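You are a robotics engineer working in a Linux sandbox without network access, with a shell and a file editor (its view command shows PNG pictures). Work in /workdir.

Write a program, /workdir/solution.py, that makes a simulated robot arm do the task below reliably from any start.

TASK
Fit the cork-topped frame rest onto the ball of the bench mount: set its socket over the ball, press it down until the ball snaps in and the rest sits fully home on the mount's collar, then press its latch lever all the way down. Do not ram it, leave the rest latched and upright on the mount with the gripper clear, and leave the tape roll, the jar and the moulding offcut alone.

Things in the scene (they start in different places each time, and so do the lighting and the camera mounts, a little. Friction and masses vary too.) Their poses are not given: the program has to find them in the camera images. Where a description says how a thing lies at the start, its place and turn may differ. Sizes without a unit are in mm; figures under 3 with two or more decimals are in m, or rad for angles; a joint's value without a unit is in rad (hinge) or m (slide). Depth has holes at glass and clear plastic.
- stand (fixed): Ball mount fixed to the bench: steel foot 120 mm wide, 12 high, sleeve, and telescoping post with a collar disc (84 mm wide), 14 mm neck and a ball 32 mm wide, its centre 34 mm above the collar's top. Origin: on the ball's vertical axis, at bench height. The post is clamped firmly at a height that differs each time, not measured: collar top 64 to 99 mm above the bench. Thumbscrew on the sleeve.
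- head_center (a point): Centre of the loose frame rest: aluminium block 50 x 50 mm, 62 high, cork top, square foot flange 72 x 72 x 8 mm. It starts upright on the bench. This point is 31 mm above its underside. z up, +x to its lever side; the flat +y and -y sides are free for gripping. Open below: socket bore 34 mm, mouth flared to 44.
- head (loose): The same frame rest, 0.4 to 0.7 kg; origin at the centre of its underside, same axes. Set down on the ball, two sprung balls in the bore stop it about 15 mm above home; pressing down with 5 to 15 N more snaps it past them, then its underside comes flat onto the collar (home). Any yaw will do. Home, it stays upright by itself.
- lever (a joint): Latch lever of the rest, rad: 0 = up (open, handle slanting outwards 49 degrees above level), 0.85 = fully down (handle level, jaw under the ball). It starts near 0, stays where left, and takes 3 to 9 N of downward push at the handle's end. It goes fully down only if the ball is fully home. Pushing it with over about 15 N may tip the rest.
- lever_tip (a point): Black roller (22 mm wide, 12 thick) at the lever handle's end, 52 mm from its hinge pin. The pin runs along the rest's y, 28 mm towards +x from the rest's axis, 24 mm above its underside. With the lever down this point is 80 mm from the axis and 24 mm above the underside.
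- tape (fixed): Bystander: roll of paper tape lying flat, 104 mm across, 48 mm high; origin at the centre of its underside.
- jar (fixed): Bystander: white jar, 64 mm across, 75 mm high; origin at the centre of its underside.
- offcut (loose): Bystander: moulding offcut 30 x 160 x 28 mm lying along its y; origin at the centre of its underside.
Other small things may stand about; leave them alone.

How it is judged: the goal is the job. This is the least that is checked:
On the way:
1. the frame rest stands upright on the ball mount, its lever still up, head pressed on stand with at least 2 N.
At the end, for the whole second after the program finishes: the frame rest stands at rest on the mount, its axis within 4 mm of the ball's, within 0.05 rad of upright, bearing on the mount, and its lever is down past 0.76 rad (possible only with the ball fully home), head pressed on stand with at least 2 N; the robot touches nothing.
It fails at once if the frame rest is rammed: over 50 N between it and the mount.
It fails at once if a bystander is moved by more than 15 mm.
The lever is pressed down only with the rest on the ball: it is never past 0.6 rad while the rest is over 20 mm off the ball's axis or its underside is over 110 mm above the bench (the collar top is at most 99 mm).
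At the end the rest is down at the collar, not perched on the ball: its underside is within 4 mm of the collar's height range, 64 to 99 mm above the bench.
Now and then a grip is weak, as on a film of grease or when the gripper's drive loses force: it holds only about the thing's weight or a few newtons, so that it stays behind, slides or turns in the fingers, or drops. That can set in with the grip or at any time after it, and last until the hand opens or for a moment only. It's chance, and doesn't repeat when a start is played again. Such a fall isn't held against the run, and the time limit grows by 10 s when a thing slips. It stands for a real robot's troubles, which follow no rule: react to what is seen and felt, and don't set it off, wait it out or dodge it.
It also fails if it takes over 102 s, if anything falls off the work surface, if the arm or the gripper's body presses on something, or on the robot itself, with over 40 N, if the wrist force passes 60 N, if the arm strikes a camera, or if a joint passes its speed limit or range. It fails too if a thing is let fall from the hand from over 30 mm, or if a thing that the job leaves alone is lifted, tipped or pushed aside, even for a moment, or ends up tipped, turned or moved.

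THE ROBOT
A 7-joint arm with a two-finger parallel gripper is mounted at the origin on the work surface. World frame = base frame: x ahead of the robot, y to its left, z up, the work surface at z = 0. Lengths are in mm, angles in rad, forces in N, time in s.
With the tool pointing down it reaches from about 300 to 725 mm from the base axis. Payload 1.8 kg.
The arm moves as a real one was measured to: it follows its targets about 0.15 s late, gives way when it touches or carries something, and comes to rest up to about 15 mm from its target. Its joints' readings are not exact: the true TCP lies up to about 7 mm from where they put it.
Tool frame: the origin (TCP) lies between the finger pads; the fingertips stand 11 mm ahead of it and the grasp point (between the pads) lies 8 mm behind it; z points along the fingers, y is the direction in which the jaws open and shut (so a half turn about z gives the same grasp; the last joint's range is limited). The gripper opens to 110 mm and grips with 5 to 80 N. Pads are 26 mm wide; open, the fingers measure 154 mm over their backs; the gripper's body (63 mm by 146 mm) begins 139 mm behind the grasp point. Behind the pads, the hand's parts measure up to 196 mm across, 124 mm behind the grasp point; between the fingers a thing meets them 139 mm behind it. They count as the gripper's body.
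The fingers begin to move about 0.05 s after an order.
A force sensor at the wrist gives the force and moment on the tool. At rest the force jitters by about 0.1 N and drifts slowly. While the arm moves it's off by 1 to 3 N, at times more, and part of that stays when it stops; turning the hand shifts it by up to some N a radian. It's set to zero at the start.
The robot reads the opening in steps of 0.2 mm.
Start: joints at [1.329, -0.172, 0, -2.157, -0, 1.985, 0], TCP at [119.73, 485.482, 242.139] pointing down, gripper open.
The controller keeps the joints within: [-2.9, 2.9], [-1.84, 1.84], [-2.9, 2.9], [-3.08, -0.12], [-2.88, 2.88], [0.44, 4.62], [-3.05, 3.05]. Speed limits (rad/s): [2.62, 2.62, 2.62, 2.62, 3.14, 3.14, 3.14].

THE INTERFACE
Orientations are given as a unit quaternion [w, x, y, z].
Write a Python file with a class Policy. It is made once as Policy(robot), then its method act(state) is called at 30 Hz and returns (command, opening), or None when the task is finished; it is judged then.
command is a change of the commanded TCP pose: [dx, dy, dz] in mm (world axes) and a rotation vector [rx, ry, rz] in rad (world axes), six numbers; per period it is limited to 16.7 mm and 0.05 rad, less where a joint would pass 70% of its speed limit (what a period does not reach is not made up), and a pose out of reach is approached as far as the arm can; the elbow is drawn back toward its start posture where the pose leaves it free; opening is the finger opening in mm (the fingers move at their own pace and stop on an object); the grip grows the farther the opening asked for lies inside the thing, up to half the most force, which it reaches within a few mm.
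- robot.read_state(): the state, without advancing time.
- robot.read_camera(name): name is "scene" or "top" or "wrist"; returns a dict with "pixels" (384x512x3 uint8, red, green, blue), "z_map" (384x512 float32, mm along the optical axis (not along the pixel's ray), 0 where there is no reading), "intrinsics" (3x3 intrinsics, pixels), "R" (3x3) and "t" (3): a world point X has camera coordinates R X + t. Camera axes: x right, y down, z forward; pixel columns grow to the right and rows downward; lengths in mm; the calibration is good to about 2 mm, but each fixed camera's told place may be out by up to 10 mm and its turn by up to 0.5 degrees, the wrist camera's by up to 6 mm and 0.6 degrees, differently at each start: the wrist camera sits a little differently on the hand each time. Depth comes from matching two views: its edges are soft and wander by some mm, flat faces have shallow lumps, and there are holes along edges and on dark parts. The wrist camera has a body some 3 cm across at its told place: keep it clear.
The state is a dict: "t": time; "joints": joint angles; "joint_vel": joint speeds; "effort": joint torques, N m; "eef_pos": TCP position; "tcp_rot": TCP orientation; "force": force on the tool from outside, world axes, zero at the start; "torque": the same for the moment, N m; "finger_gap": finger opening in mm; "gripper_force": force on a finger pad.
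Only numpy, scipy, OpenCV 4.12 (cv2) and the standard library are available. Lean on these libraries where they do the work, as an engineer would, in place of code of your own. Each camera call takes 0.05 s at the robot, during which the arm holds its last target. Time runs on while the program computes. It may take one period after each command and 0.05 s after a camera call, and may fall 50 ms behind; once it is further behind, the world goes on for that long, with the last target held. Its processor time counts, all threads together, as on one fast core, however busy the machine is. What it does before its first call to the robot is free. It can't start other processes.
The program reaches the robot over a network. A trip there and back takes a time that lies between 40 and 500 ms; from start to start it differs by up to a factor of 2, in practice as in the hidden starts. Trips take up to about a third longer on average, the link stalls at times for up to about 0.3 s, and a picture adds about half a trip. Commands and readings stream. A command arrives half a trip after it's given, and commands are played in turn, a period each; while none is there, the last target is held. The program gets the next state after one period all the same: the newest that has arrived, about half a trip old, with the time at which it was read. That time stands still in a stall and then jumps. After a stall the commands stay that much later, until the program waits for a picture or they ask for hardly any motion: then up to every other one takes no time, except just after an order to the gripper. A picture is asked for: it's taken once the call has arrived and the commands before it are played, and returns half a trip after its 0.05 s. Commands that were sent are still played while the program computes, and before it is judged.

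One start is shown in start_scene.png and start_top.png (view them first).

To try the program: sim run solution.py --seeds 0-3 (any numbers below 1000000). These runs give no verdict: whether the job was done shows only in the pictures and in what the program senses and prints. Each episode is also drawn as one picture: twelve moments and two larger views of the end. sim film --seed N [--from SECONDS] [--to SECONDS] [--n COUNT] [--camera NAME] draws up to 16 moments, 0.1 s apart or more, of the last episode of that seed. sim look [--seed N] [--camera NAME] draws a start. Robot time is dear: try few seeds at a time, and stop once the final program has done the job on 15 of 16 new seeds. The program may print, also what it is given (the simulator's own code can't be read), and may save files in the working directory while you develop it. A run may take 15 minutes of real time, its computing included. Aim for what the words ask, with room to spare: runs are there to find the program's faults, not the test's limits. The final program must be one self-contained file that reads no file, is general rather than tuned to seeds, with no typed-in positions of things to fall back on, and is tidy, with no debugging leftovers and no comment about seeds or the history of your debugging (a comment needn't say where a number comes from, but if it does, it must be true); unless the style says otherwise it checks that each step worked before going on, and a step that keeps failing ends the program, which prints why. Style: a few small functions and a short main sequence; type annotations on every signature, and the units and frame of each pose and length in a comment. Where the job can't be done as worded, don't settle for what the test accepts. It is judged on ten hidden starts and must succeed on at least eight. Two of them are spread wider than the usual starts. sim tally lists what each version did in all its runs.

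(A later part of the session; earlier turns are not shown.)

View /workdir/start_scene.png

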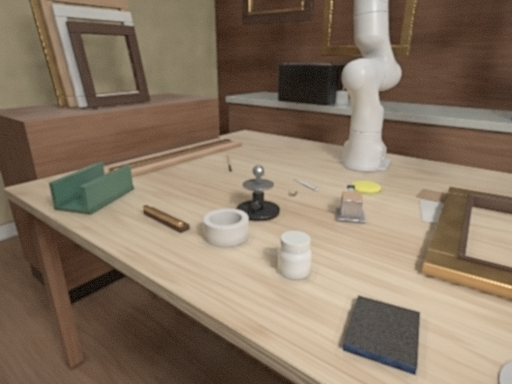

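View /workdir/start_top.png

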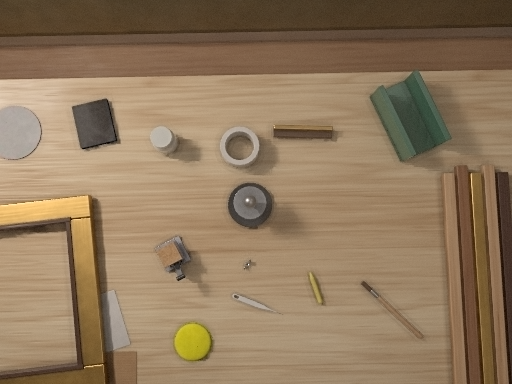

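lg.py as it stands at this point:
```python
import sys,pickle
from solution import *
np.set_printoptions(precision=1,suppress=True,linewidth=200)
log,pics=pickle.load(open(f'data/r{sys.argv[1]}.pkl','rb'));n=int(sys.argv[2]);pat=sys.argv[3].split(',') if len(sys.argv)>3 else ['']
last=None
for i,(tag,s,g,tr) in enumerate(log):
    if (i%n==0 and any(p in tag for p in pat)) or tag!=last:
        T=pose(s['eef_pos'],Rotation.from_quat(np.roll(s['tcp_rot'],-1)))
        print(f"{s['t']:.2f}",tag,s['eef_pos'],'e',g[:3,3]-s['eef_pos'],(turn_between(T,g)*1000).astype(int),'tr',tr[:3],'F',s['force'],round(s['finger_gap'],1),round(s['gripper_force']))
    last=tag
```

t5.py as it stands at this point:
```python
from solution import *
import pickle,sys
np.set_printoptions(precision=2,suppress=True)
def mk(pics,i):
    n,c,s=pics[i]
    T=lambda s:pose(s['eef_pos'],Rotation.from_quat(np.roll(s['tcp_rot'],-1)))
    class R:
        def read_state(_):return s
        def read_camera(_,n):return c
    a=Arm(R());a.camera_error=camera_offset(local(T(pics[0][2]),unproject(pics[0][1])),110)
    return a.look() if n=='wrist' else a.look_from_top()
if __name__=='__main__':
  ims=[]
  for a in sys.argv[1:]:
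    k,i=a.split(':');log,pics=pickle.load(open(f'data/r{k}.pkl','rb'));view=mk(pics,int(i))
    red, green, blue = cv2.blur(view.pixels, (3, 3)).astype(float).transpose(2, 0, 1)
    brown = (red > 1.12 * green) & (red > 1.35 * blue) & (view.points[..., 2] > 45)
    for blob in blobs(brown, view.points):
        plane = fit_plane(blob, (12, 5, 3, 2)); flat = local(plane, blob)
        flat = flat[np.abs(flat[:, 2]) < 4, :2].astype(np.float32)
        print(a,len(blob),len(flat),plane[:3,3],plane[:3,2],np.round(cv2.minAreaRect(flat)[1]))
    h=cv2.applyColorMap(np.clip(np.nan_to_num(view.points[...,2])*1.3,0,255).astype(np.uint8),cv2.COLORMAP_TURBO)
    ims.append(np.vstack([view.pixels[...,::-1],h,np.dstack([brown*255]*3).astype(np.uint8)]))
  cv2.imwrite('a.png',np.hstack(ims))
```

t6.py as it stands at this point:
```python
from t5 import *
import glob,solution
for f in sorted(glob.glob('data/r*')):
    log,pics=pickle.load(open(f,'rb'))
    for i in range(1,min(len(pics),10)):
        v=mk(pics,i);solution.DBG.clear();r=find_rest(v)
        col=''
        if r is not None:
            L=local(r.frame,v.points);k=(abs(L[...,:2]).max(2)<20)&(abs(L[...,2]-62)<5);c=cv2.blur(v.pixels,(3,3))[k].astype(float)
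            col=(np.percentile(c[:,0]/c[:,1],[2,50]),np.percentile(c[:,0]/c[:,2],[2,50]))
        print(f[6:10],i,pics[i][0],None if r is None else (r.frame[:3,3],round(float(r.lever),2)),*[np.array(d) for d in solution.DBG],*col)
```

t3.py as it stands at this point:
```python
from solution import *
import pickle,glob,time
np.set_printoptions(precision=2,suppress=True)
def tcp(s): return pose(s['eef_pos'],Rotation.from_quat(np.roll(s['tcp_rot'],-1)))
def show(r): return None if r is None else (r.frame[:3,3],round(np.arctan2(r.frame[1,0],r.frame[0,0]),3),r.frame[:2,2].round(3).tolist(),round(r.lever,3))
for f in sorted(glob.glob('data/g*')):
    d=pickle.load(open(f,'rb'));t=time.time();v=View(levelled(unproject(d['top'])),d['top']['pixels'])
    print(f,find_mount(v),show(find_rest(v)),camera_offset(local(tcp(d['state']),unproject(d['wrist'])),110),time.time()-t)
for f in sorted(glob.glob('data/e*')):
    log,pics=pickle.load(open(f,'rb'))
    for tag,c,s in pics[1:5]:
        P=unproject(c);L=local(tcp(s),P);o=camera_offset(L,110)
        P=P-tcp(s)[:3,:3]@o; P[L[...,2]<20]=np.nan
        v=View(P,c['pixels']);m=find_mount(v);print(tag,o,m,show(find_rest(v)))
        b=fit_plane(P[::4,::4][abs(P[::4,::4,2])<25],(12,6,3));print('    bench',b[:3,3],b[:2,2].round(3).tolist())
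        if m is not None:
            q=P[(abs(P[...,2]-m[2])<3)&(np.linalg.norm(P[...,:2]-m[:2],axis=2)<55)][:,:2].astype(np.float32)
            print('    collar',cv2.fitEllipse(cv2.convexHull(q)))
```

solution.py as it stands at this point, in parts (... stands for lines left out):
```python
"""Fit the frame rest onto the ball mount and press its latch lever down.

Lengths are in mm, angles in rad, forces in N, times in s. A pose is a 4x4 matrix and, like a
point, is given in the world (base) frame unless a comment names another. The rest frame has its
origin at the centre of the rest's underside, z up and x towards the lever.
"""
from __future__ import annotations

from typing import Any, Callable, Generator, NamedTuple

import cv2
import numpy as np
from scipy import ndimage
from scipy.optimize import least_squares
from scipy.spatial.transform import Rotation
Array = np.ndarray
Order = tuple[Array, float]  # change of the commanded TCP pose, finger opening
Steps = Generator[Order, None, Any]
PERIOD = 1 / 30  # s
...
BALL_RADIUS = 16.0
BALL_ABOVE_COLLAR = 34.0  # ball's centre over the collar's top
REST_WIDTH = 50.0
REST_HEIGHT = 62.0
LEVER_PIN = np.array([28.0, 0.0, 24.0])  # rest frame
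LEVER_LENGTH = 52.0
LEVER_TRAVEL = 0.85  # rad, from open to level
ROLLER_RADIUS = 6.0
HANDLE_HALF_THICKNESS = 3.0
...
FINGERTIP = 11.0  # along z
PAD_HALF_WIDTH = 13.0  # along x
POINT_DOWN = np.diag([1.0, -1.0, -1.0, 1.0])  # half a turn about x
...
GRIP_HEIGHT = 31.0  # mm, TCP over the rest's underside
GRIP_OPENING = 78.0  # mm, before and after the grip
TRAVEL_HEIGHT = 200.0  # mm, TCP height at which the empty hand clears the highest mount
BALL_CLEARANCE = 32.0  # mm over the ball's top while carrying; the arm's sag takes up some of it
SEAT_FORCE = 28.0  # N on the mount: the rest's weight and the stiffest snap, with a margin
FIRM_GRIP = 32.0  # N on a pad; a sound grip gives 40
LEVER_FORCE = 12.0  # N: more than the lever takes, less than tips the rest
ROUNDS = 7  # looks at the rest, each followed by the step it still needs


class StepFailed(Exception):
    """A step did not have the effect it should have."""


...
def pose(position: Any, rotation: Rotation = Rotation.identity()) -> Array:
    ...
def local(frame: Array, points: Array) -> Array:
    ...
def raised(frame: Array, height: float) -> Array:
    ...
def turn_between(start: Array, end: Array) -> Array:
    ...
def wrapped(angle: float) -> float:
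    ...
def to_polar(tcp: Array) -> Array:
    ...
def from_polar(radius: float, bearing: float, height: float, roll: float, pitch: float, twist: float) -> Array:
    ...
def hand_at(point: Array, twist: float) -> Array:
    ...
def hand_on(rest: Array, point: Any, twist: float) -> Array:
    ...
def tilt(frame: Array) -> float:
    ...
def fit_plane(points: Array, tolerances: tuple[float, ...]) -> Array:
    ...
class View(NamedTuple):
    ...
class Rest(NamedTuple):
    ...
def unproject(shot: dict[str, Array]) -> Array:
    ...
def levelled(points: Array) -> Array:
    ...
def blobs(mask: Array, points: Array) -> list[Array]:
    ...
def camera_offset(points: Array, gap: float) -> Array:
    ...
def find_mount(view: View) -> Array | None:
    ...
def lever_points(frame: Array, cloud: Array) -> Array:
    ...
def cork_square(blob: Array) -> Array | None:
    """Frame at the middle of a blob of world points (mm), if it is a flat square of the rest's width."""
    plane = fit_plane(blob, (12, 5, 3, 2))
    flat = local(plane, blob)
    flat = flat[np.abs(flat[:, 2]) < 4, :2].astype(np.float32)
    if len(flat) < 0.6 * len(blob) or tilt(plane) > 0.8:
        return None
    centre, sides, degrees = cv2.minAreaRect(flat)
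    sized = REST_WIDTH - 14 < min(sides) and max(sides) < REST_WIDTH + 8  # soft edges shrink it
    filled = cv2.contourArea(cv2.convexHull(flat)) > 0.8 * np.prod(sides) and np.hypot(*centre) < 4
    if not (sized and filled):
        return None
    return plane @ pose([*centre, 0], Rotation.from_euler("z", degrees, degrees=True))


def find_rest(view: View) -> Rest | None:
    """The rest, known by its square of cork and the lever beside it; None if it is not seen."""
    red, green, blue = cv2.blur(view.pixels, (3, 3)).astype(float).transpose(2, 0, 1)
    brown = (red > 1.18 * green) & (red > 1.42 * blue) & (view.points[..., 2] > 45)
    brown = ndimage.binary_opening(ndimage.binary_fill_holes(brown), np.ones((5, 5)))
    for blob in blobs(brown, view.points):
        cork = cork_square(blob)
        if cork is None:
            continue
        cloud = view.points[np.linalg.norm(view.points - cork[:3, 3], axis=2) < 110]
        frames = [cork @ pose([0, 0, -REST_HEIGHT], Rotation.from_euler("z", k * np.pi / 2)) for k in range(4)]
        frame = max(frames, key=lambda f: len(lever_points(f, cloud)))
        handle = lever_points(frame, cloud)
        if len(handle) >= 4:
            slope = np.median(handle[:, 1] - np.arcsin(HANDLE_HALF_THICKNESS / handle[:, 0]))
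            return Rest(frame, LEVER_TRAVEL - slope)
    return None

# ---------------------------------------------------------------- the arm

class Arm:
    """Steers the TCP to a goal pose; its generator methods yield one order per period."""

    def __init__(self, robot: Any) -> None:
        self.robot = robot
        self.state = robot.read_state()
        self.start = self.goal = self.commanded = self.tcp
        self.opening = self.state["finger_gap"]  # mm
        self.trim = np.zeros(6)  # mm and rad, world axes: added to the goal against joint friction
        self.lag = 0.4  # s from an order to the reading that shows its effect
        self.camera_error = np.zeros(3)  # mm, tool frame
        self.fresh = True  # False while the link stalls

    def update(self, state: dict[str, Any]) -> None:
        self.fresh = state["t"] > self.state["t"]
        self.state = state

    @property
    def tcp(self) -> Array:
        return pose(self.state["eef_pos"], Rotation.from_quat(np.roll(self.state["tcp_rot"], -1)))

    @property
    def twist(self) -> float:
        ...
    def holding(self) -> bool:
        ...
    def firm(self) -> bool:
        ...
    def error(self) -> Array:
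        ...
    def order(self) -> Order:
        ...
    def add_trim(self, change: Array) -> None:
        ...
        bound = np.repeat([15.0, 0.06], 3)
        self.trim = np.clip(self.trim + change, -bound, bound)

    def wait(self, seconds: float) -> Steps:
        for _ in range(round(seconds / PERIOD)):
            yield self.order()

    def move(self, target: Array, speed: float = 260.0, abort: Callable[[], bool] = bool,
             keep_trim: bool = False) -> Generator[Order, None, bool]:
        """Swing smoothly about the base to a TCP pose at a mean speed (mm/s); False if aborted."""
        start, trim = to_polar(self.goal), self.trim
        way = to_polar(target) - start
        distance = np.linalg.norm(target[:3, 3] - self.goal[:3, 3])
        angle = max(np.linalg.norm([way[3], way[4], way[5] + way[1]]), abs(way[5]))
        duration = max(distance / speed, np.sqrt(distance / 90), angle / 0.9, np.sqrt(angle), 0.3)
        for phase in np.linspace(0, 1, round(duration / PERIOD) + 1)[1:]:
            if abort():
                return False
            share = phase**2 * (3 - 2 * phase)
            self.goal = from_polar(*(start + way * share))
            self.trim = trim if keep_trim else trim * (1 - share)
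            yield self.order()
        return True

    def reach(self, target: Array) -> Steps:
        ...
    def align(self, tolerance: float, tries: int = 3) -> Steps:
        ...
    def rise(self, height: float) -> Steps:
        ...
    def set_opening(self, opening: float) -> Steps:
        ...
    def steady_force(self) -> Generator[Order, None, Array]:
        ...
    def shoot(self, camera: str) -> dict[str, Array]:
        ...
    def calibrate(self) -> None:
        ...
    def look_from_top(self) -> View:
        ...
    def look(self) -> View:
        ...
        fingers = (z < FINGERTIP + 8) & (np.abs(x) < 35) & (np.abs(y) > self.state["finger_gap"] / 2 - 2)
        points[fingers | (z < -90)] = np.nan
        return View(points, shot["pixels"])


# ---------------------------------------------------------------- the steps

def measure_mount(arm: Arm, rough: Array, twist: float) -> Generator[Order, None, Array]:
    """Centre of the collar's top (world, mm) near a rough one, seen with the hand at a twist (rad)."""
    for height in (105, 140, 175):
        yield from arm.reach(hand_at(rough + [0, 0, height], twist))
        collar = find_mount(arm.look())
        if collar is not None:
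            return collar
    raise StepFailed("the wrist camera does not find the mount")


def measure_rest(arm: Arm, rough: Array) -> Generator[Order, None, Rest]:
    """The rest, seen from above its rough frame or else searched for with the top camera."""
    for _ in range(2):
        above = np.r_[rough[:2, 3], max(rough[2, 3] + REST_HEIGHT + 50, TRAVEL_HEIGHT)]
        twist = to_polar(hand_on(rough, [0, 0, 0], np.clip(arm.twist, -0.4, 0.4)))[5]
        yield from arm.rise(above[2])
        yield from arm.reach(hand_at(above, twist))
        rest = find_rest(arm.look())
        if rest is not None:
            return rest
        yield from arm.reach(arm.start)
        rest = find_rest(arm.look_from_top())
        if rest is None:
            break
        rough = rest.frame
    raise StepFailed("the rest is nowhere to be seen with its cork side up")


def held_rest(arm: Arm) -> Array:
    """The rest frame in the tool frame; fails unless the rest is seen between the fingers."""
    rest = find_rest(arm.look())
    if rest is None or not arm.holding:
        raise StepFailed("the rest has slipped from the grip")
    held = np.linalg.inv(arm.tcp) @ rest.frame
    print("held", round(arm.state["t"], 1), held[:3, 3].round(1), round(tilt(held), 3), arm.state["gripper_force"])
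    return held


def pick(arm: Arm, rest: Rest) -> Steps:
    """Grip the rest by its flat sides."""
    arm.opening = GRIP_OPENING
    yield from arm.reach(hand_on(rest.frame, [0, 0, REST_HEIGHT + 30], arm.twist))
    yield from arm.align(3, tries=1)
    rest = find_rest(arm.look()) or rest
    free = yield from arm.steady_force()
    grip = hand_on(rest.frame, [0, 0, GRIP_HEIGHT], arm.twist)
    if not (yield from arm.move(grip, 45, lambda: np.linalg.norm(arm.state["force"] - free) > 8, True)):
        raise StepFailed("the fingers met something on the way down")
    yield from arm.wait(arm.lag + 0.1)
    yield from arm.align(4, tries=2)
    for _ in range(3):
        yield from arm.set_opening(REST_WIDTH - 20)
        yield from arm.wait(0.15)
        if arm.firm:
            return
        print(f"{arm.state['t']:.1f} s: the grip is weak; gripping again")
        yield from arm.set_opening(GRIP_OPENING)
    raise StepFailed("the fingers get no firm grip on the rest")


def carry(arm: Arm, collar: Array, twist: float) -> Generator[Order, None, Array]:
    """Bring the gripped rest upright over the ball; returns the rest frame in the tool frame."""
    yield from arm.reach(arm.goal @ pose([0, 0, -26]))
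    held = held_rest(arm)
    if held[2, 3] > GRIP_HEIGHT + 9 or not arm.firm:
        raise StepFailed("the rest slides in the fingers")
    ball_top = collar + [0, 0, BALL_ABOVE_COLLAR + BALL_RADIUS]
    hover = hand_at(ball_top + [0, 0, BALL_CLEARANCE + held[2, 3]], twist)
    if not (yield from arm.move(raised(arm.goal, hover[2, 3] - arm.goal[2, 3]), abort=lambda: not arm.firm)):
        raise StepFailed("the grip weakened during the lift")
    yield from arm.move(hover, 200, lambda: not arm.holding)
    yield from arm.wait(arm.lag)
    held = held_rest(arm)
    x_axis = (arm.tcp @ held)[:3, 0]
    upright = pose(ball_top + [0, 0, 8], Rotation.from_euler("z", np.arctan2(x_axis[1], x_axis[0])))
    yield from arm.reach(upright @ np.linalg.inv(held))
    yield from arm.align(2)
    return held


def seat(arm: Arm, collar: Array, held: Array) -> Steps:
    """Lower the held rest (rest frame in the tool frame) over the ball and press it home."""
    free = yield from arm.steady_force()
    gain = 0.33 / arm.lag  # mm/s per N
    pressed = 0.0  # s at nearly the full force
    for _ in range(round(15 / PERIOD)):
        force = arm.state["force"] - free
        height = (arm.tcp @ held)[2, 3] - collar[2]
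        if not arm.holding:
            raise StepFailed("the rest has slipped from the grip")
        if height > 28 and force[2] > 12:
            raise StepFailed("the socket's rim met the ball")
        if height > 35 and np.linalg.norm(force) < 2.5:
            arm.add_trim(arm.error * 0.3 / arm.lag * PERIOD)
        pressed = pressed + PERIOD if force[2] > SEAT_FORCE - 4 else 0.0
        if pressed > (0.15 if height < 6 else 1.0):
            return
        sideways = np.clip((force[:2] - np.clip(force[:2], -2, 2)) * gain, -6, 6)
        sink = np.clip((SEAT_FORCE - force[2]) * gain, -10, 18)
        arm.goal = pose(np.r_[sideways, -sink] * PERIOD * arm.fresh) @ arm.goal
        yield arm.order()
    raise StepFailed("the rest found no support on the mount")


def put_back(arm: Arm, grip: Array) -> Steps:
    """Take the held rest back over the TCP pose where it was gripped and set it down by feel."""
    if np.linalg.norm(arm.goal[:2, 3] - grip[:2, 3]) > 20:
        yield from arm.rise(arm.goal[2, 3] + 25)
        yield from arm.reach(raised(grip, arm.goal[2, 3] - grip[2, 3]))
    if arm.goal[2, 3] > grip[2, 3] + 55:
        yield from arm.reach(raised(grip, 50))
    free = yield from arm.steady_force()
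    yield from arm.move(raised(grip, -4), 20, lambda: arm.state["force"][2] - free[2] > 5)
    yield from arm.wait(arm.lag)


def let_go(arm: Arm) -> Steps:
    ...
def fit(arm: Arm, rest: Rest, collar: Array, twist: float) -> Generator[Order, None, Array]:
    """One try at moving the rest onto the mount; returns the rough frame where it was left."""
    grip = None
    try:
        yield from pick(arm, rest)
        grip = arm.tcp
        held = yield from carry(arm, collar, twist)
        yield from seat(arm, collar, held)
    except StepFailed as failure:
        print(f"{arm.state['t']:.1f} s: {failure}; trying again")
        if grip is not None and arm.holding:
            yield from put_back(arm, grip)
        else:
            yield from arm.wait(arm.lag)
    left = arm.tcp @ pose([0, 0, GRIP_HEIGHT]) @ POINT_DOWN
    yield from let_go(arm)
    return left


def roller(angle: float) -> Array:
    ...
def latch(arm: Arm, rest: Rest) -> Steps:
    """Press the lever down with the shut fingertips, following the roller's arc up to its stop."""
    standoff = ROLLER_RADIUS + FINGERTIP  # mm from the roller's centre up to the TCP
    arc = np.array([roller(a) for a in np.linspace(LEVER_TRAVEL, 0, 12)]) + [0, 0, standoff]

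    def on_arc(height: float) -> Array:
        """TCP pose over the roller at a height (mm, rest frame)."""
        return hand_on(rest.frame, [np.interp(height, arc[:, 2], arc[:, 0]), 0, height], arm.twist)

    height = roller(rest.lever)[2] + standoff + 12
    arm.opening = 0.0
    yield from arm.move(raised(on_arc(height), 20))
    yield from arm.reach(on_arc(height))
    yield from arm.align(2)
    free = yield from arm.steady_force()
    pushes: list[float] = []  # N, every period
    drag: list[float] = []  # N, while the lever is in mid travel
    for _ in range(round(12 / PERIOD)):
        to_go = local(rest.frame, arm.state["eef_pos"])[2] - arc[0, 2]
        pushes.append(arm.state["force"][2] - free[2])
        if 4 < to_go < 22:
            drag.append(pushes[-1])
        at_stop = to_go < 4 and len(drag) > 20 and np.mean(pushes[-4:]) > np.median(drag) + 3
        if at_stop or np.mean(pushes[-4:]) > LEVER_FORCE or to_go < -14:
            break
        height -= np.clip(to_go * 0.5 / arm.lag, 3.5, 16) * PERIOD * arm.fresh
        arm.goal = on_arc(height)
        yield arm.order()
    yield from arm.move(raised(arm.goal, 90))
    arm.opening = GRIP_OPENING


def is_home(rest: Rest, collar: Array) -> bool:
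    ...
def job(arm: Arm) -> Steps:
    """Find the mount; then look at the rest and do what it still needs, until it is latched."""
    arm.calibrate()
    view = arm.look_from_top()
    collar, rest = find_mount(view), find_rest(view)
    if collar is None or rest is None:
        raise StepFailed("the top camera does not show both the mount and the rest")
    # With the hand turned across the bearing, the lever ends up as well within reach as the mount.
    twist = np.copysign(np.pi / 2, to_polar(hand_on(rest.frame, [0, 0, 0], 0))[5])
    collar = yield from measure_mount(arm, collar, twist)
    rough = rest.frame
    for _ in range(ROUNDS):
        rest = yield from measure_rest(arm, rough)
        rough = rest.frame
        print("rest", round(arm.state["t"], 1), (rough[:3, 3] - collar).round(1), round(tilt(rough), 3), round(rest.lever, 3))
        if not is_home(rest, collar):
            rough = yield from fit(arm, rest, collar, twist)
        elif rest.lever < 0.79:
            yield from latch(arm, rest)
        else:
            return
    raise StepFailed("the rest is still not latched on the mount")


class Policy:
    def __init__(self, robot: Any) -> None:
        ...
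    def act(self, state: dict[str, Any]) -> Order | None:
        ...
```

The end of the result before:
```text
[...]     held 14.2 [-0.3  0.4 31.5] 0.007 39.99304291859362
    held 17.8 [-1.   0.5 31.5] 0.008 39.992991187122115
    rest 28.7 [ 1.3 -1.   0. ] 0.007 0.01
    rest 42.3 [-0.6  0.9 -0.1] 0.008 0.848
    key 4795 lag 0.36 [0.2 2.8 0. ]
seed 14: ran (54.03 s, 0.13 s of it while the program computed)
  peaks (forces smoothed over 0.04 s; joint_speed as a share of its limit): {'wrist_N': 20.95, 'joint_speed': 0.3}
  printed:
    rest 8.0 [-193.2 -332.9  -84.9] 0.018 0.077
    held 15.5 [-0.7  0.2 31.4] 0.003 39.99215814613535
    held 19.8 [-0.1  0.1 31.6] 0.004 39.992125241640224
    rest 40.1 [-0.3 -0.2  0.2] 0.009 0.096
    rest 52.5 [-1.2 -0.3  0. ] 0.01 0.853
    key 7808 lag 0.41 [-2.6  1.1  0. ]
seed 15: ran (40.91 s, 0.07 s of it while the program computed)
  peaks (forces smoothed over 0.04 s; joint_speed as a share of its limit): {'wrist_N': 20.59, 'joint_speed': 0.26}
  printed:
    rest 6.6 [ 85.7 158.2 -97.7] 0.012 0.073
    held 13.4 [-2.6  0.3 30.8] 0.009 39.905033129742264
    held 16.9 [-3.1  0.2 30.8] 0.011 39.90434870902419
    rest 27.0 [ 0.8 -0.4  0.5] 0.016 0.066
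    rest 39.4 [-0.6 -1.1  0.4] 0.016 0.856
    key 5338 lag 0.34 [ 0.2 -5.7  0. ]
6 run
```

```bash
cd /workdir; python3 lg.py 7808 12 seat,let_go,measure | awk '$1>19 && $1<41'; cat > sm.py <<'E'
import sys,pickle,glob
from solution import *
for f in sorted(glob.glob('data/r*')):
    log,pics=pickle.load(open(f,'rb'))
    out=[]
    for name in('fit/seat','latch'):
        idx=[i for i,l in enumerate(log) if l[0]==name]
        if not idx: continue
        F=np.array([log[i][1]['force'] for i in range(idx[0],min(idx[-1]+25,len(log)))]);F=F-F[:5].mean(0)
        out.append(f"{name} {len(idx)/30:.1f}s peak z {F[:,2].max():.1f} med {np.median(F[len(F)//3:,2]):.1f} lat {np.linalg.norm(F[:,:2],axis=1).max():.1f}")
    print(f,*out,sep=' | ')
E
python3 sm.py
```

```text
19.26 fit/carry/reach/move [670.6 239.1 193.4] e [ 4.7 -2.6  8.8] [-19   9 -28] tr [0. 0. 0.] F [ 0.9  0.9 -5.7] 48.0 40
20.34 fit/carry/reach/wait [675.  236.6 193.5] e [  0.3  -0.1 -14.8] [-8  3  0] tr [0. 0. 0.] F [-0.   0.3 -6. ] 48.0 40
20.84 fit/carry/align [669.7 234.9 169.7] e [5.7 1.6 9. ] [  9 -26  -1] tr [1.  0.3 0. ] F [ 0.3  0.6 -6.9] 48.0 40
21.01 fit/carry/align/wait [670.2 234.4 169.4] e [5.1 2.1 9.3] [ 11 -24   0] tr [4.8 1.4 0. ] F [-0.1  0.6 -5.9] 48.0 40
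21.71 fit/carry/align [678.3 234.6 170.2] e [-3.   1.9  8.5] [13  0  0] tr [4.3 1.7 0. ] F [ 0.3  0.4 -5.9] 48.0 40
21.88 fit/carry/align/wait [678.3 234.3 170. ] e [-2.9  2.2  8.7] [14  0  0] tr [2.3 3.  0. ] F [ 0.2  0.3 -5.9] 48.0 40
22.57 fit/carry/align [677.6 236.7 168.5] e [-2.3 -0.1 10.2] [4 0 7] tr [1.9 3.  0. ] F [ 0.2  0.5 -6. ] 48.0 40
22.74 fit/carry/align/wait [677.6 236.6 168.9] e [-2.2 -0.1  9.8] [4 0 8] tr [0.4 2.9 0. ] F [ 0.3  0.4 -6. ] 48.0 40
23.44 fit/seat/steady_force [675.5 236.4 168.9] e [-0.2  0.2  9.8] [1 0 5] tr [0.4 2.9 0. ] F [-0.1  0.4 -5.9] 48.0 40
23.48 fit/seat/steady_force [675.5 236.3 169. ] e [-0.2  0.2  9.8] [1 0 5] tr [0.4 2.9 0. ] F [ 0.1  0.4 -5.8] 48.0 40
23.64 fit/seat [675.5 236.4 168.9] e [-0.1  0.1  9.3] [1 0 5] tr [0.4 2.9 0. ] F [ 0.4  0.4 -6. ] 48.0 40
23.88 fit/seat [675.5 236.4 168.7] e [-0.1  0.2  5.2] [1 0 5] tr [0.3 2.9 0. ] F [ 0.1  0.4 -5.9] 48.0 40
24.27 fit/seat [675.3 236.3 167. ] e [ 0.1  0.2 -0.2] [1 0 4] tr [0.3 3.  0. ] F [ 0.3  0.5 -5.8] 48.0 40
24.68 fit/seat [674.2 235.9 159.7] e [ 1.1  0.6 -0.2] [1 0 3] tr [0.5 3.1 0. ] F [-0.  -0.1 -5.8] 48.0 40
25.07 fit/seat [673.5 235.7 153.4] e [ 1.8  0.8 -1.1] [0 0 1] tr [0.7 3.2 0. ] F [ 0.7  0.7 -5.7] 48.0 40
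25.47 fit/seat [674.3 236.  148. ] e [ 1.   0.5 -2.8] [-1  5  0] tr [0.7 3.2 0. ] F [ 1.   0.2 -6.1] 48.0 40
25.88 fit/seat [673.9 235.8 141.5] e [ 1.5  0.7 -3.6] [-2  8  0] tr [0.7 3.2 0. ] F [ 1.1  0.9 -5.5] 48.0 40
26.27 fit/seat [674.7 236.1 136.6] e [ 0.6  0.4 -5.8] [-3 11  0] tr [0.7 3.2 0. ] F [ 1.4  0.9 -2.6] 48.0 40
26.68 fit/seat [674.7 236.  135.6] e [  0.6   0.5 -11.7] [-3 12  0] tr [0.7 3.2 0. ] F [0.7 0.5 1.8] 48.0 40
27.07 fit/seat [674.7 235.2 125.4] e [ 0.7  1.4 -8.1] [-4 13  1] tr [0.7 3.2 0. ] F [ 2.8  1.9 -5.8] 48.0 40
27.48 fit/seat [674.4 235.9 120.5] e [  0.9   0.7 -10.1] [-4 12  0] tr [0.7 3.2 0. ] F [0.5 0.2 1.7] 48.0 40
27.88 fit/seat [674.4 235.8 120.1] e [  1.    0.7 -15.2] [-4 12  0] tr [0.7 3.2 0. ] F [-1.  -0.3  8.3] 48.0 40
28.27 fit/seat [674.3 235.8 119.9] e [  1.    0.8 -18.3] [-4 12  0] tr [0.7 3.2 0. ] F [-2.2 -0.8 14. ] 48.0 40
28.68 fit/seat [674.2 235.8 119.7] e [  0.8   0.8 -20.1] [-4 12  0] tr [0.7 3.2 0. ] F [-2.9 -0.9 17.5] 48.0 40
28.94 fit/let_go/move [674.2 235.8 119.6] e [  0.6   0.8 -20.4] [-3 11  0] tr [0.7 3.2 0. ] F [-3.1 -1.2 18.9] 48.0 40
29.07 fit/let_go/move [674.2 235.8 119.5] e [  0.4   0.6 -14.7] [-2  8  0] tr [0.5 2.3 0. ] F [-3.2 -1.2 19.6] 48.0 40
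29.41 fit/let_go/wait [674.2 235.8 119.5] e [0.  0.  0.1] [0 0 0] tr [0. 0. 0.] F [-3.3 -1.3 20.4] 48.0 40
29.48 fit/let_go/wait [674.2 235.8 119.6] e [-0.  0. -0.] [0 0 0] tr [0. 0. 0.] F [-3.1 -1.1 18.7] 48.0 40
29.54 fit/let_go/set_opening/wait [674.3 235.8 119.7] e [-0.1  0.  -0.2] [0 0 0] tr [0. 0. 0.] F [-2.7 -0.9 15.7] 48.0 40
29.88 fit/let_go/set_opening/wait [674.5 235.8 120.4] e [-0.3  0.  -0.8] [ 3  2 -1] tr [0. 0. 0.] F [-1.2  0.4  5.2] 48.0 40
30.24 fit/let_go/move [674.6 234.6 119.3] e [-0.4  1.2  0.6] [5 1 0] tr [0. 0. 0.] F [ 0.   0.6 -0.1] 77.9 0
30.27 fit/let_go/move [674.6 234.6 119.3] e [-0.4  1.2  1.4] [5 1 0] tr [0. 0. 0.] F [ 0.1  0.4 -0.2] 77.9 0
30.68 fit/let_go/move [674.5 234.8 119.3] e [-0.9  1.  40.3] [5 1 0] tr [0. 0. 0.] F [ 0.1  0.5 -0.2] 78.0 0
31.07 fit/let_go/move [681.  236.9 136.2] e [-8.  -1.2 62.2] [ 0 19  0] tr [0. 0. 0.] F [-0.6  0.  -1. ] 78.0 0
31.18 measure_rest/reach/move [681.3 236.9 150.7] e [-8.3 -1.2 48.9] [ 0 22  0] tr [0. 0. 0.] F [-0.6  0.5  1. ] 78.0 0
31.48 measure_rest/reach/wait [678.9 236.  189.1] e [-4.3 -0.2 11.5] [ 0 36  0] tr [0. 0. 0.] F [-0.7  0.   1.1] 78.0 0
31.87 measure_rest/reach/wait [675.9 234.1 198.5] e [-1.2  1.7  2.1] [ 4 25  2] tr [0. 0. 0.] F [-0.2  0.9 -0.7] 78.0 0
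31.98 measure_rest/reach/move [676.  233.6 199.7] e [-1.5  2.5  0.9] [ 5 22  3] tr [0. 0. 0.] F [ 0.3  0.5 -0.3] 78.0 0
32.84 measure_rest/reach/move [676.9 233.8 199. ] e [-19.3  24.5   3.1] [  5  20 100] tr [0. 0. 0.] F [-0.1  0.5 -0.4] 78.0 0
33.23 measure_rest/reach/move [673.7 241.9 198.9] e [-78.3  84.5   8.4] [  2  20 404] tr [0. 0. 0.] F [ 0.6 -1.1 -0.2] 78.0 0
33.64 measure_rest/reach/move [629.3 312.7 201.4] e [-134.6   92.    13.4] [ -9  -4 641] tr [0. 0. 0.] F [1.1 0.3 0.4] 78.0 0
34.04 measure_rest/reach/move [528.7 391.9 211.4] e [-156.5   71.2   11.8] [ 13 -30 755] tr [0. 0. 0.] F [2.3 0.3 0.5] 78.0 0
34.43 measure_rest/reach/move [410.1 456.9 219.6] e [-156.2   32.4   11.7] [ 23 -26 757] tr [0. 0. 0.] F [ 2.  -0.5  1. ] 78.0 0
34.84 measure_rest/reach/move [286.6 489.2 228.2] e [-121.9    1.7    9.4] [ 32  -2 611] tr [0. 0. 0.] F [-0.7  0.9 -1.6] 78.0 0
35.24 measure_rest/reach/move [186.4 493.7 235.4] e [-64.7  -7.8   5.3] [ 32   0 361] tr [0. 0. 0.] F [ 0.8  1.1 -1.1] 78.0 0
35.38 measure_rest/reach/wait [161.8 491.5 237.3] e [-42.   -5.9   3.6] [ 31   1 251] tr [0. 0. 0.] F [-0.9 -0.2 -0.9] 78.0 0
35.64 measure_rest/reach/wait [128.3 486.3 239.8] e [-8.6 -0.8  1.1] [30  5 80] tr [0. 0. 0.] F [0.3 0.  0.9] 78.0 0
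35.88 measure_rest/reach/move [119.9 483.5 240.7] e [0.1 2.1 0.2] [27  7 20] tr [0. 0. 0.] F [-1.  -0.3  0.1] 78.0 0
36.61 measure_rest/reach/move [119.6 483.5 240.8] e [ 9.2  3.5 -0.6] [22  0 21] tr [0. 0. 0.] F [ 0.1  0.3 -0.1] 78.0 0
37.01 measure_rest/reach/move [120.5 483.6 240.9] e [74.2  8.1 -5.7] [21  0 92] tr [0. 0. 0.] F [-0.9  0.6 -0.6] 78.0 0
37.41 measure_rest/reach/move [163.1 482.9 237.4] e [145.1  -3.4 -10.3] [  2  -6 171] tr [0. 0. 0.] F [-0.  -0.4 -0.5] 78.0 0
37.81 measure_rest/reach/move [263.4 479.4 229.8] e [178.5 -47.4 -12.2] [ -3  -7 210] tr [0. 0. 0.] F [-1.  -0.2  1. ] 78.0 0
38.21 measure_rest/reach/move [396.8 444.7 220. ] e [164.6 -91.7 -11.3] [ -9   2 209] tr [0. 0. 0.] F [ 0.8 -0.2  0. ] 78.0 0
38.61 measure_rest/reach/move [531.1 372.6 209.8] e [108.4 -97.6  -7.5] [ -6  33 166] tr [0. 0. 0.] F [ 0.1  2.3 -1.3] 78.0 0
39.01 measure_rest/reach/wait [622.5 288.8 202.2] e [ 41.7 -44.9  -2.2] [ 2 30 87] tr [0. 0. 0.] F [ 0.7 -1.8 -1.4] 78.0 0
39.41 measure_rest/reach/wait [664.8 239.5 197.9] e [-0.6  4.4  2.1] [ 8 23 25] tr [0. 0. 0.] F [ 0.7 -1.1 -0.5] 78.0 0
39.50 latch/move [666.8 238.2 197.6] e [-2.7  6.   2.4] [ 8 21 20] tr [0. 0. 0.] F [ 0.7 -0.6 -0.1] 78.0 0
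40.85 latch/reach/move [660.3 260.3 197.9] e [-8.  34.3 -0.5] [-13   4   9] tr [0. 0. 0.] F [-0.6 -0.7 -0.5] 0.5 0
data/r4563.pkl | fit/seat 5.0s peak z 27.1 med 9.7 lat 4.8 | latch 5.7s peak z 6.4 med 3.2 lat 2.6
data/r4795.pkl | fit/seat 5.4s peak z 29.4 med 8.3 lat 5.9 | latch 7.8s peak z 7.0 med 3.2 lat 2.4
data/r5338.pkl | fit/seat 4.8s peak z 27.1 med 10.1 lat 5.9 | latch 6.9s peak z 7.1 med 3.3 lat 3.3
data/r6640.pkl | fit/seat 5.0s peak z 26.8 med 10.5 lat 4.0 | latch 7.5s peak z 7.6 med 3.5 lat 2.7
data/r7808.pkl | fit/seat 5.3s peak z 26.6 med 11.7 lat 4.1 | latch 6.6s peak z 7.6 med 3.6 lat 2.6
data/r8669.pkl | fit/seat 5.0s peak z 27.3 med 10.2 lat 5.3 | latch 5.0s peak z 6.8 med 2.8 lat 1.7
```

```bash
cd /workdir; sed -i 's/brown = (red > 1.12.*/brown = ndimage.binary_opening(ndimage.binary_fill_holes((red > 1.18 * green) \& (red > 1.42 * blue) \& (view.points[..., 2] > 45)),np.ones((5,5)))/' t5.py; python3 t5.py 7808:7 7808:9
```

View /workdir/a.png

```text
7808:7 5960 4903 [674.83 236.23 151.2 ] [-0.02 -0.01  1.  ] [49. 98.]
7808:9 4926 4529 [673.5  238.07 151.31] [-0.01  0.    1.  ] [50. 52.]
```

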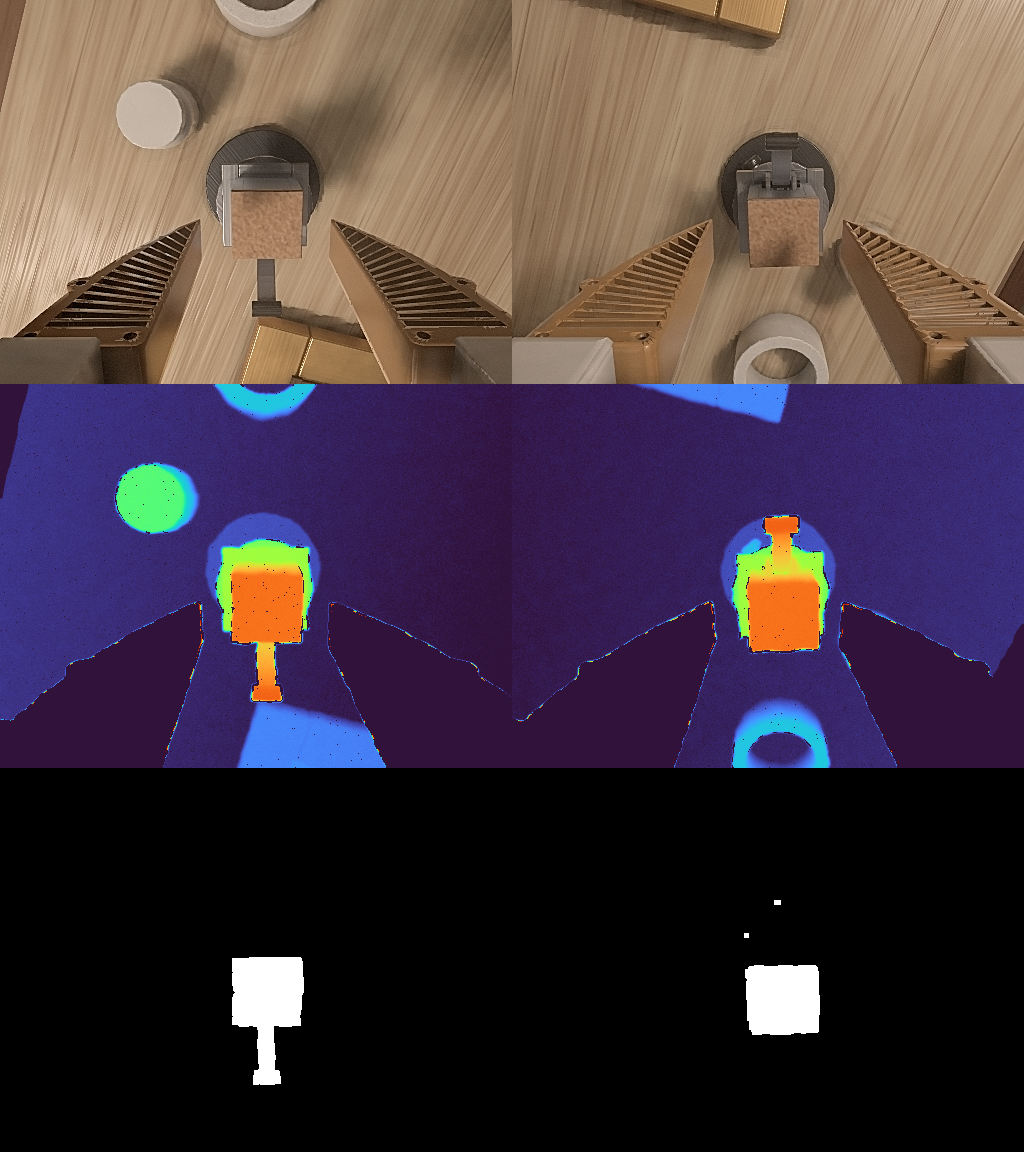

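```bash
cd /workdir; python3 - <<'E'
s=open('solution.py').read()
def rep(a,b):
    global s
    assert s.count(a)==1,a
    s=s.replace(a,b)
rep('''    brown = (red > 1.18 * green) & (red > 1.42 * blue) & (view.points[..., 2] > 45)
    brown = ndimage.binary_opening(ndimage.binary_fill_holes(brown), np.ones((5, 5)))
''','''    high = ndimage.binary_closing(view.points[..., 2] > 45, np.ones((3, 3)))
    brown = ndimage.binary_opening(high & (red > 1.18 * green) & (red > 1.42 * blue), np.ones((5, 5)))
''')
rep('''    flat = flat[np.abs(flat[:, 2]) < 4, :2].astype(np.float32)
''','''    flat = flat[np.abs(flat[:, 2]) < 4, :2].astype(np.float32)
    flat = flat[np.linalg.norm(flat - np.median(flat, axis=0), axis=1) < 0.85 * REST_WIDTH]
''')
open('solution.py','w').write(s)
E
cat > t6.py <<'E'
from t5 import *
import glob,solution
for f in sorted(glob.glob('data/r*')):
    log,pics=pickle.load(open(f,'rb'))
    print(f,[(lambda r:None if r is None else (int(r.frame[2,3]),round(float(r.lever),2)))(find_rest(mk(pics,i))) for i in range(1,len(pics))])
E
python3 t6.py; python3 t3.py | head -6 | cut -c1-120
cat > inj.txt <<'E'

_Q=Policy
class Policy(_Q):
    n=0
    def act(s,st):
        o=super().act(st)
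        if o is None: return o
        key=int(abs([p for p in s.pics if p[0]=='top'][0][1]['t'][0])*100)
        mode={8669:0,4563:1,6640:2,4795:3}.get(key,0)
        tag=s.log[-1][0]
        want,after=[('fit/carry/move',25),('fit/carry/move',85),('fit/seat',20),('fit/carry/align',0)][mode]
        if s.n or sum(l[0]==want for l in s.log)>after:
            s.n+=1
            if s.n==1: print('INJECT',mode,st['t'])
            if s.n<9: return o[0],56.
        return o
E
rm data/r*; cat solution.py tail.txt inj.txt > drop.py; sim run drop.py --seeds 10-13
```

```text
data/r4563.pkl [(0, 0.1), None, (3, 0.04), (2, 0.04), (18, 0.03), (161, 0.03), (88, 0.04), (88, 0.85)]
data/r4795.pkl [(0, 0.13), None, (8, 0.02), (7, 0.02), (23, 0.03), (179, 0.03), (106, 0.01), (106, 0.85)]
data/r5338.pkl [(-2, 0.27), None, (7, 0.07), (7, 0.07), (22, 0.09), (177, 0.08), (105, 0.07), (105, 0.86)]
data/r6640.pkl [(0, 0.2), None, (8, -0.01), (7, 0.01), (23, 0.01), (173, -0.0), (102, -0.0), (102, 0.85)]
data/r7808.pkl [(-2, 0.09), None, (4, 0.08), (4, 0.07), (21, 0.06), (162, 0.07), (89, 0.08), (83, 0.17), (89, 0.1), (89, 0.85)]
data/r8669.pkl [(0, 0.2), None, (0, 0.07), (0, 0.08), (15, 0.09), (168, 0.09), (98, 0.08), (97, 0.85)]
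data/g0_6102.pkl [468.38  57.    67.37] (array([ 566.7 , -316.94,    0.71]), np.float64(0.475), [0.005, -0.057], np.floa
data/g1_6486.pkl [ 532.19 -278.96   96.65] (array([632.2 , 234.99,  -0.57]), np.float64(1.637), [0.003, 0.067], np.float
data/g2_7827.pkl [454.82 -96.1   87.71] (array([614.18,  89.13,  -0.14]), np.float64(2.794), [-0.034, 0.015], np.float64
data/g3_3972.pkl [519.2   82.    65.16] (array([ 507.92, -196.87,    0.26]), np.float64(2.602), [0.071, -0.014], np.floa
data/g4_5715.pkl [545.42  39.02  98.69] (array([665.62, -65.25,  -0.31]), np.float64(2.398), [0.078, 0.029], np.float64(
data/g5_5500.pkl [ 582.64 -134.81   82.6 ] (array([670.38, 123.83,  -0.01]), np.float64(-2.5), [-0.037, 0.018], np.float
seed 10: ran (60.18 s, 0.17 s of it while the program computed)
  peaks (forces smoothed over 0.04 s; joint_speed as a share of its limit): {'wrist_N': 20.67, 'joint_speed': 0.24}
  printed:
    rest 8.3 [ 72.6 351.7 -97.4] 0.013 0.073
    held 15.9 [-0.9 -0.1 30.8] 0.001 39.97902672790332
    INJECT 0 16.825
    17.3 s: the grip weakened during the lift; trying again
    rest 25.3 [ 40.3 325.7 -97.6] 0.009 0.153
    held 33.0 [ 0.5 -0.  30.8] 0.002 39.93607304285845
    held 37.2 [ 1.5 -0.1 30.8] 0.003 39.93602833348264
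    rest 47.9 [ 1.1 -0.1  0.4] 0.009 0.152
    rest 58.6 [-0.9 -0.1  0.4] 0.007 0.852
    key 8669 lag 0.41 [-3.4 -4.2  0. ]
seed 11: ran (58.04 s, 0.1 s of it while the program computed)
  peaks (forces smoothed over 0.04 s; joint_speed as a share of its limit): {'wrist_N': 22.19, 'joint_speed': 0.23}
  printed:
    rest 8.8 [ 97.1 526.5 -84.9] 0.014 0.042
    held 15.9 [-1.7 -0.3 31. ] 0.005 40.13494342187187
    INJECT 1 18.7583
    20.3 s: the rest has slipped from the grip; trying again
    rest 23.9 [ 34.5  80.9 -78.7] 0.197 0.086
    held 31.4 [-0.6  0.1 31.2] 0.002 40.174251329669914
    held 34.6 [-0.2  0.1 31.2] 0.001 40.17576015552777
    rest 45.0 [0.6 0.6 0.2] 0.005 0.094
    rest 56.5 [-1.   0.1  0.2] 0.004 0.847
    key 4563 lag 0.36 [-4.3  1.6  0. ]
seed 12: ran (40.72 s, 0.12 s of it while the program computed)
  peaks (forces smoothed over 0.04 s; joint_speed as a share of its limit): {'wrist_N': 8.42, 'joint_speed': 0.36}
  printed:
    rest 6.8 [-144.2 -132.   -94.1] 0.008 0.002
    held 14.0 [-1.1 -0.2 31.8] 0.003 39.96988650958883
    held 17.6 [-0.8 -0.2 31.9] 0.003 39.96917922479042
    INJECT 2 21.1917
    21.9 s: the rest has slipped from the grip; trying again
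    rest 25.5 [ 0.2 -0.5 -0.1] 0.012 0.012
    rest 39.2 [-0.6 -0.5 -0.2] 0.011 0.854
    key 6640 lag 0.37 [ 1.8 -0.9  0. ]
seed 13: ran (39.92 s, 0.07 s of it while the program computed)
  peaks (forces smoothed over 0.04 s; joint_speed as a share of its limit): {'wrist_N': 7.8, 'joint_speed': 0.38}
  printed:
    rest 7.1 [  78.1 -192.3  -98. ] 0.014 0.019
    held 14.2 [-0.3  0.4 31.5] 0.008 39.99304291859362
    held 17.8 [-1.   0.5 31.5] 0.008 39.99305646743436
    INJECT 3 18.8167
    21.5 s: the rest has slipped from the grip; trying again
    rest 25.1 [-0.7  0.2  0.2] 0.005 0.052
    rest 38.4 [-0.8  0.5 -0.2] 0.007 0.846
    key 4795 lag 0.36 [0.2 2.8 0. ]
seed 10 drawn, picture: /workdir/pics/film_27_10.png
seed 11 drawn, picture: /workdir/pics/film_27_11.png
seed 12 drawn, picture: /workdir/pics/film_27_12.png
seed 13 drawn, picture: /workdir/pics/film_27_13.png
4 run
```

```bash
cd /workdir; python3 - <<'E'
import re
s=open('solution.py').read()
def rep(a,b):
    global s
    assert s.count(a)==1,a
    s=s.replace(a,b)
rep('''    held = np.linalg.inv(arm.tcp) @ rest.frame
    print("held", round(arm.state["t"], 1), held[:3, 3].round(1), round(tilt(held), 3), arm.state["gripper_force"])
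    return held
''','''    return np.linalg.inv(arm.tcp) @ rest.frame
''')
s=re.sub(r'        print\("rest".*\n','',s)
rep('''    if arm.goal[2, 3] > grip[2, 3] + 55:
        yield from arm.reach(raised(grip, 50))
    free = yield from arm.steady_force()
    yield from arm.move(raised(grip, -4), 20, lambda: arm.state["force"][2] - free[2] > 5)
''','''    if arm.goal[2, 3] > grip[2, 3] + 70:
        yield from arm.reach(raised(grip, 65))
    free = yield from arm.steady_force()
    yield from arm.move(raised(grip, -4), 22, lambda: arm.state["force"][2] - free[2] > 5 or not arm.holding)
''')
rep('''        if grip is not None and arm.holding:
            yield from put_back(arm, grip)
        else:
            yield from arm.wait(arm.lag)
''','''        yield from arm.wait(arm.lag)
        if grip is not None and arm.holding:
            yield from put_back(arm, grip)
''')
rep('''def measure_mount(''','''def survey(arm: Arm) -> tuple[Array, Array]:
    """From the top camera: the rough centre of the collar's top (world, mm) and the rough rest frame."""
    for _ in range(3):
        view = arm.look_from_top()
        collar, rest = find_mount(view), find_rest(view)
        if collar is not None and rest is not None:
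            return collar, rest.frame
    raise StepFailed("the top camera does not show both the mount and the rest")


def measure_mount(''')
rep('''    view = arm.look_from_top()
    collar, rest = find_mount(view), find_rest(view)
    if collar is None or rest is None:
        raise StepFailed("the top camera does not show both the mount and the rest")
    # With''','''    collar, rough = survey(arm)
    # With''')
rep("to_polar(hand_on(rest.frame, [0, 0, 0], 0))[5])","to_polar(hand_on(rough, [0, 0, 0], 0))[5])")
rep('''    rough = rest.frame
    for _ in range(ROUNDS):''','''    for _ in range(ROUNDS):''')
rep('''        else:
            return
    raise StepFailed("the rest is still''','''        else:
            offset = rough[:3, 3] - collar
            print(f"Done: the rest is {np.hypot(*offset[:2]):.1f} mm off the ball's axis, {offset[2]:.1f} mm over "
                  f"the collar and tilted {tilt(rough):.3f} rad; its lever is at {rest.lever:.2f} rad")
            return
    raise StepFailed("the rest is still''')
rep("elif rest.lever < 0.79:","elif rest.lever < LATCHED:")
rep("ROUNDS = 7","LATCHED = 0.79  # rad, least lever angle seen that counts as down\nROUNDS = 7")
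rep("abort: Callable[[], bool] = bool,","abort: Callable[[], bool] | None = None,")
rep("if abort():","if abort is not None and abort():")
rep('''    if not (yield from arm.move(grip, 45, lambda: np.linalg.norm(arm.state["force"] - free) > 8, True)):
''','''    if not (yield from arm.move(grip, 45, lambda: np.linalg.norm(arm.state["force"] - free) > 8, keep_trim=True)):
''')
rep('''    """Bring the gripped rest upright over the ball; returns the rest frame in the tool frame."""''','''    """Bring the gripped rest upright over the ball, above the collar's centre (world, mm), with the
    hand at a twist (rad); returns the rest frame in the tool frame."""''')
rep('''    """Lower the held rest (rest frame in the tool frame) over the ball and press it home."""''','''    """Lower the held rest (rest frame in the tool frame) over the ball, giving way sideways, and
    press it home onto the collar (centre of its top, world mm)."""''')
rep("- collar[2]\n        if not arm.holding","- collar[2]  # mm, underside over the collar\n        if not arm.holding")
rep('''    """One try at moving the rest onto the mount; returns the rough frame where it was left."""
    grip = None''','''    """One try at moving the rest onto the collar (centre of its top, world mm) with the hand at a
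    twist (rad); returns the rough rest frame where the hand last had it."""
    grip = None  # TCP pose at which the rest was gripped''')
rep("standoff + 12\n","standoff + 12  # mm, the goal's height in the rest frame\n")
rep("[2] - arc[0, 2]\n","[2] - arc[0, 2]  # mm down to the stop\n")
rep("+ [0, 0, standoff]\n","+ [0, 0, standoff]  # rest frame\n")
rep('''    @property
    def tcp(self) -> Array:
''','''    @property
    def tcp(self) -> Array:
        """The TCP's pose as last read (world, mm)."""
''')
rep('''origin at the centre of the rest's underside, z up and x towards the lever.
''','''origin at the centre of the rest's underside, z up and x towards the lever. The hand's "twist" is
its yaw off its bearing from the base, which keeps the last joint within its range.

The top camera finds the parts roughly. The wrist camera then measures the ball and the rest, also
while it is held, so that the errors of camera and joints largely cancel. Both presses end by force.
''')
open('solution.py','w').write(s)
E
cat > inj2.txt <<'E'

_seat=seat;_n=[0]
def seat(arm,collar,held):
    _n[0]+=1
    for o in _seat(arm,collar,held):
        if _n[0]==1 and (arm.tcp@held)[2,3]-collar[2]<22:
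            print('INJECT perched');yield from arm.wait(.6);return
        yield o
_mr=measure_rest
def measure_rest(arm,rough):
    r=yield from _mr(arm,rough);print('rest',round(arm.state['t'],1),r.frame[:3,3].round(1),round(tilt(r.frame),3),round(r.lever,2));return r
E
cat solution.py tail.txt inj2.txt > drop.py; rm -f data/r*; sim run drop.py --seeds 20-21; python3 sm.py; awk 'length>120' solution.py
```

```text
seed 20: ran (60.58 s, 0.09 s of it while the program computed)
  peaks (forces smoothed over 0.04 s; joint_speed as a share of its limit): {'wrist_N': 23.45, 'joint_speed': 0.26}
  printed:
    rest 7.5 [471.6 -60.3   5.6] 0.012 0.07
    INJECT perched
    rest 26.1 [450.5 102.9 100.4] 0.102 0.06
    31.3 s: the grip is weak; gripping again
    rest 46.4 [452.9  97.8  85.5] 0.015 0.05
    rest 59.1 [451.3  99.7  85.5] 0.015 0.85
    Done: the rest is 1.8 mm off the ball's axis, 0.5 mm over the collar and tilted 0.015 rad; its lever is at 0.85 rad
    key 8599 lag 0.37 [-0.1 -0.2  0. ]
seed 21: ran (77.19 s, 0.12 s of it while the program computed)
  peaks (forces smoothed over 0.04 s; joint_speed as a share of its limit): {'wrist_N': 21.76, 'joint_speed': 0.47}
  printed:
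    rest 8.4 [596.6 199.1   5. ] 0.016 0.04
    INJECT perched
    rest 37.1 [ 639.8 -246.4  110.8] 0.518 0.02
    rest 61.6 [ 639.6 -240.2   93.2] 0.006 0.01
    rest 75.7 [ 640.  -237.7   93.1] 0.003 0.85
    Done: the rest is 1.3 mm off the ball's axis, -0.0 mm over the collar and tilted 0.003 rad; its lever is at 0.85 rad
    key 5981 lag 0.33 [1.8 0.1 0. ]
seed 20 drawn, picture: /workdir/pics/film_29_20.png
seed 21 drawn, picture: /workdir/pics/film_29_21.png
2 run
data/r5981.pkl | fit/seat 8.0s peak z 27.1 med 4.7 lat 5.7 | latch 6.9s peak z 6.4 med 2.8 lat 2.6
data/r8599.pkl | fit/seat 7.5s peak z 27.8 med 4.6 lat 7.0 | latch 7.0s peak z 6.6 med 3.1 lat 2.8
```

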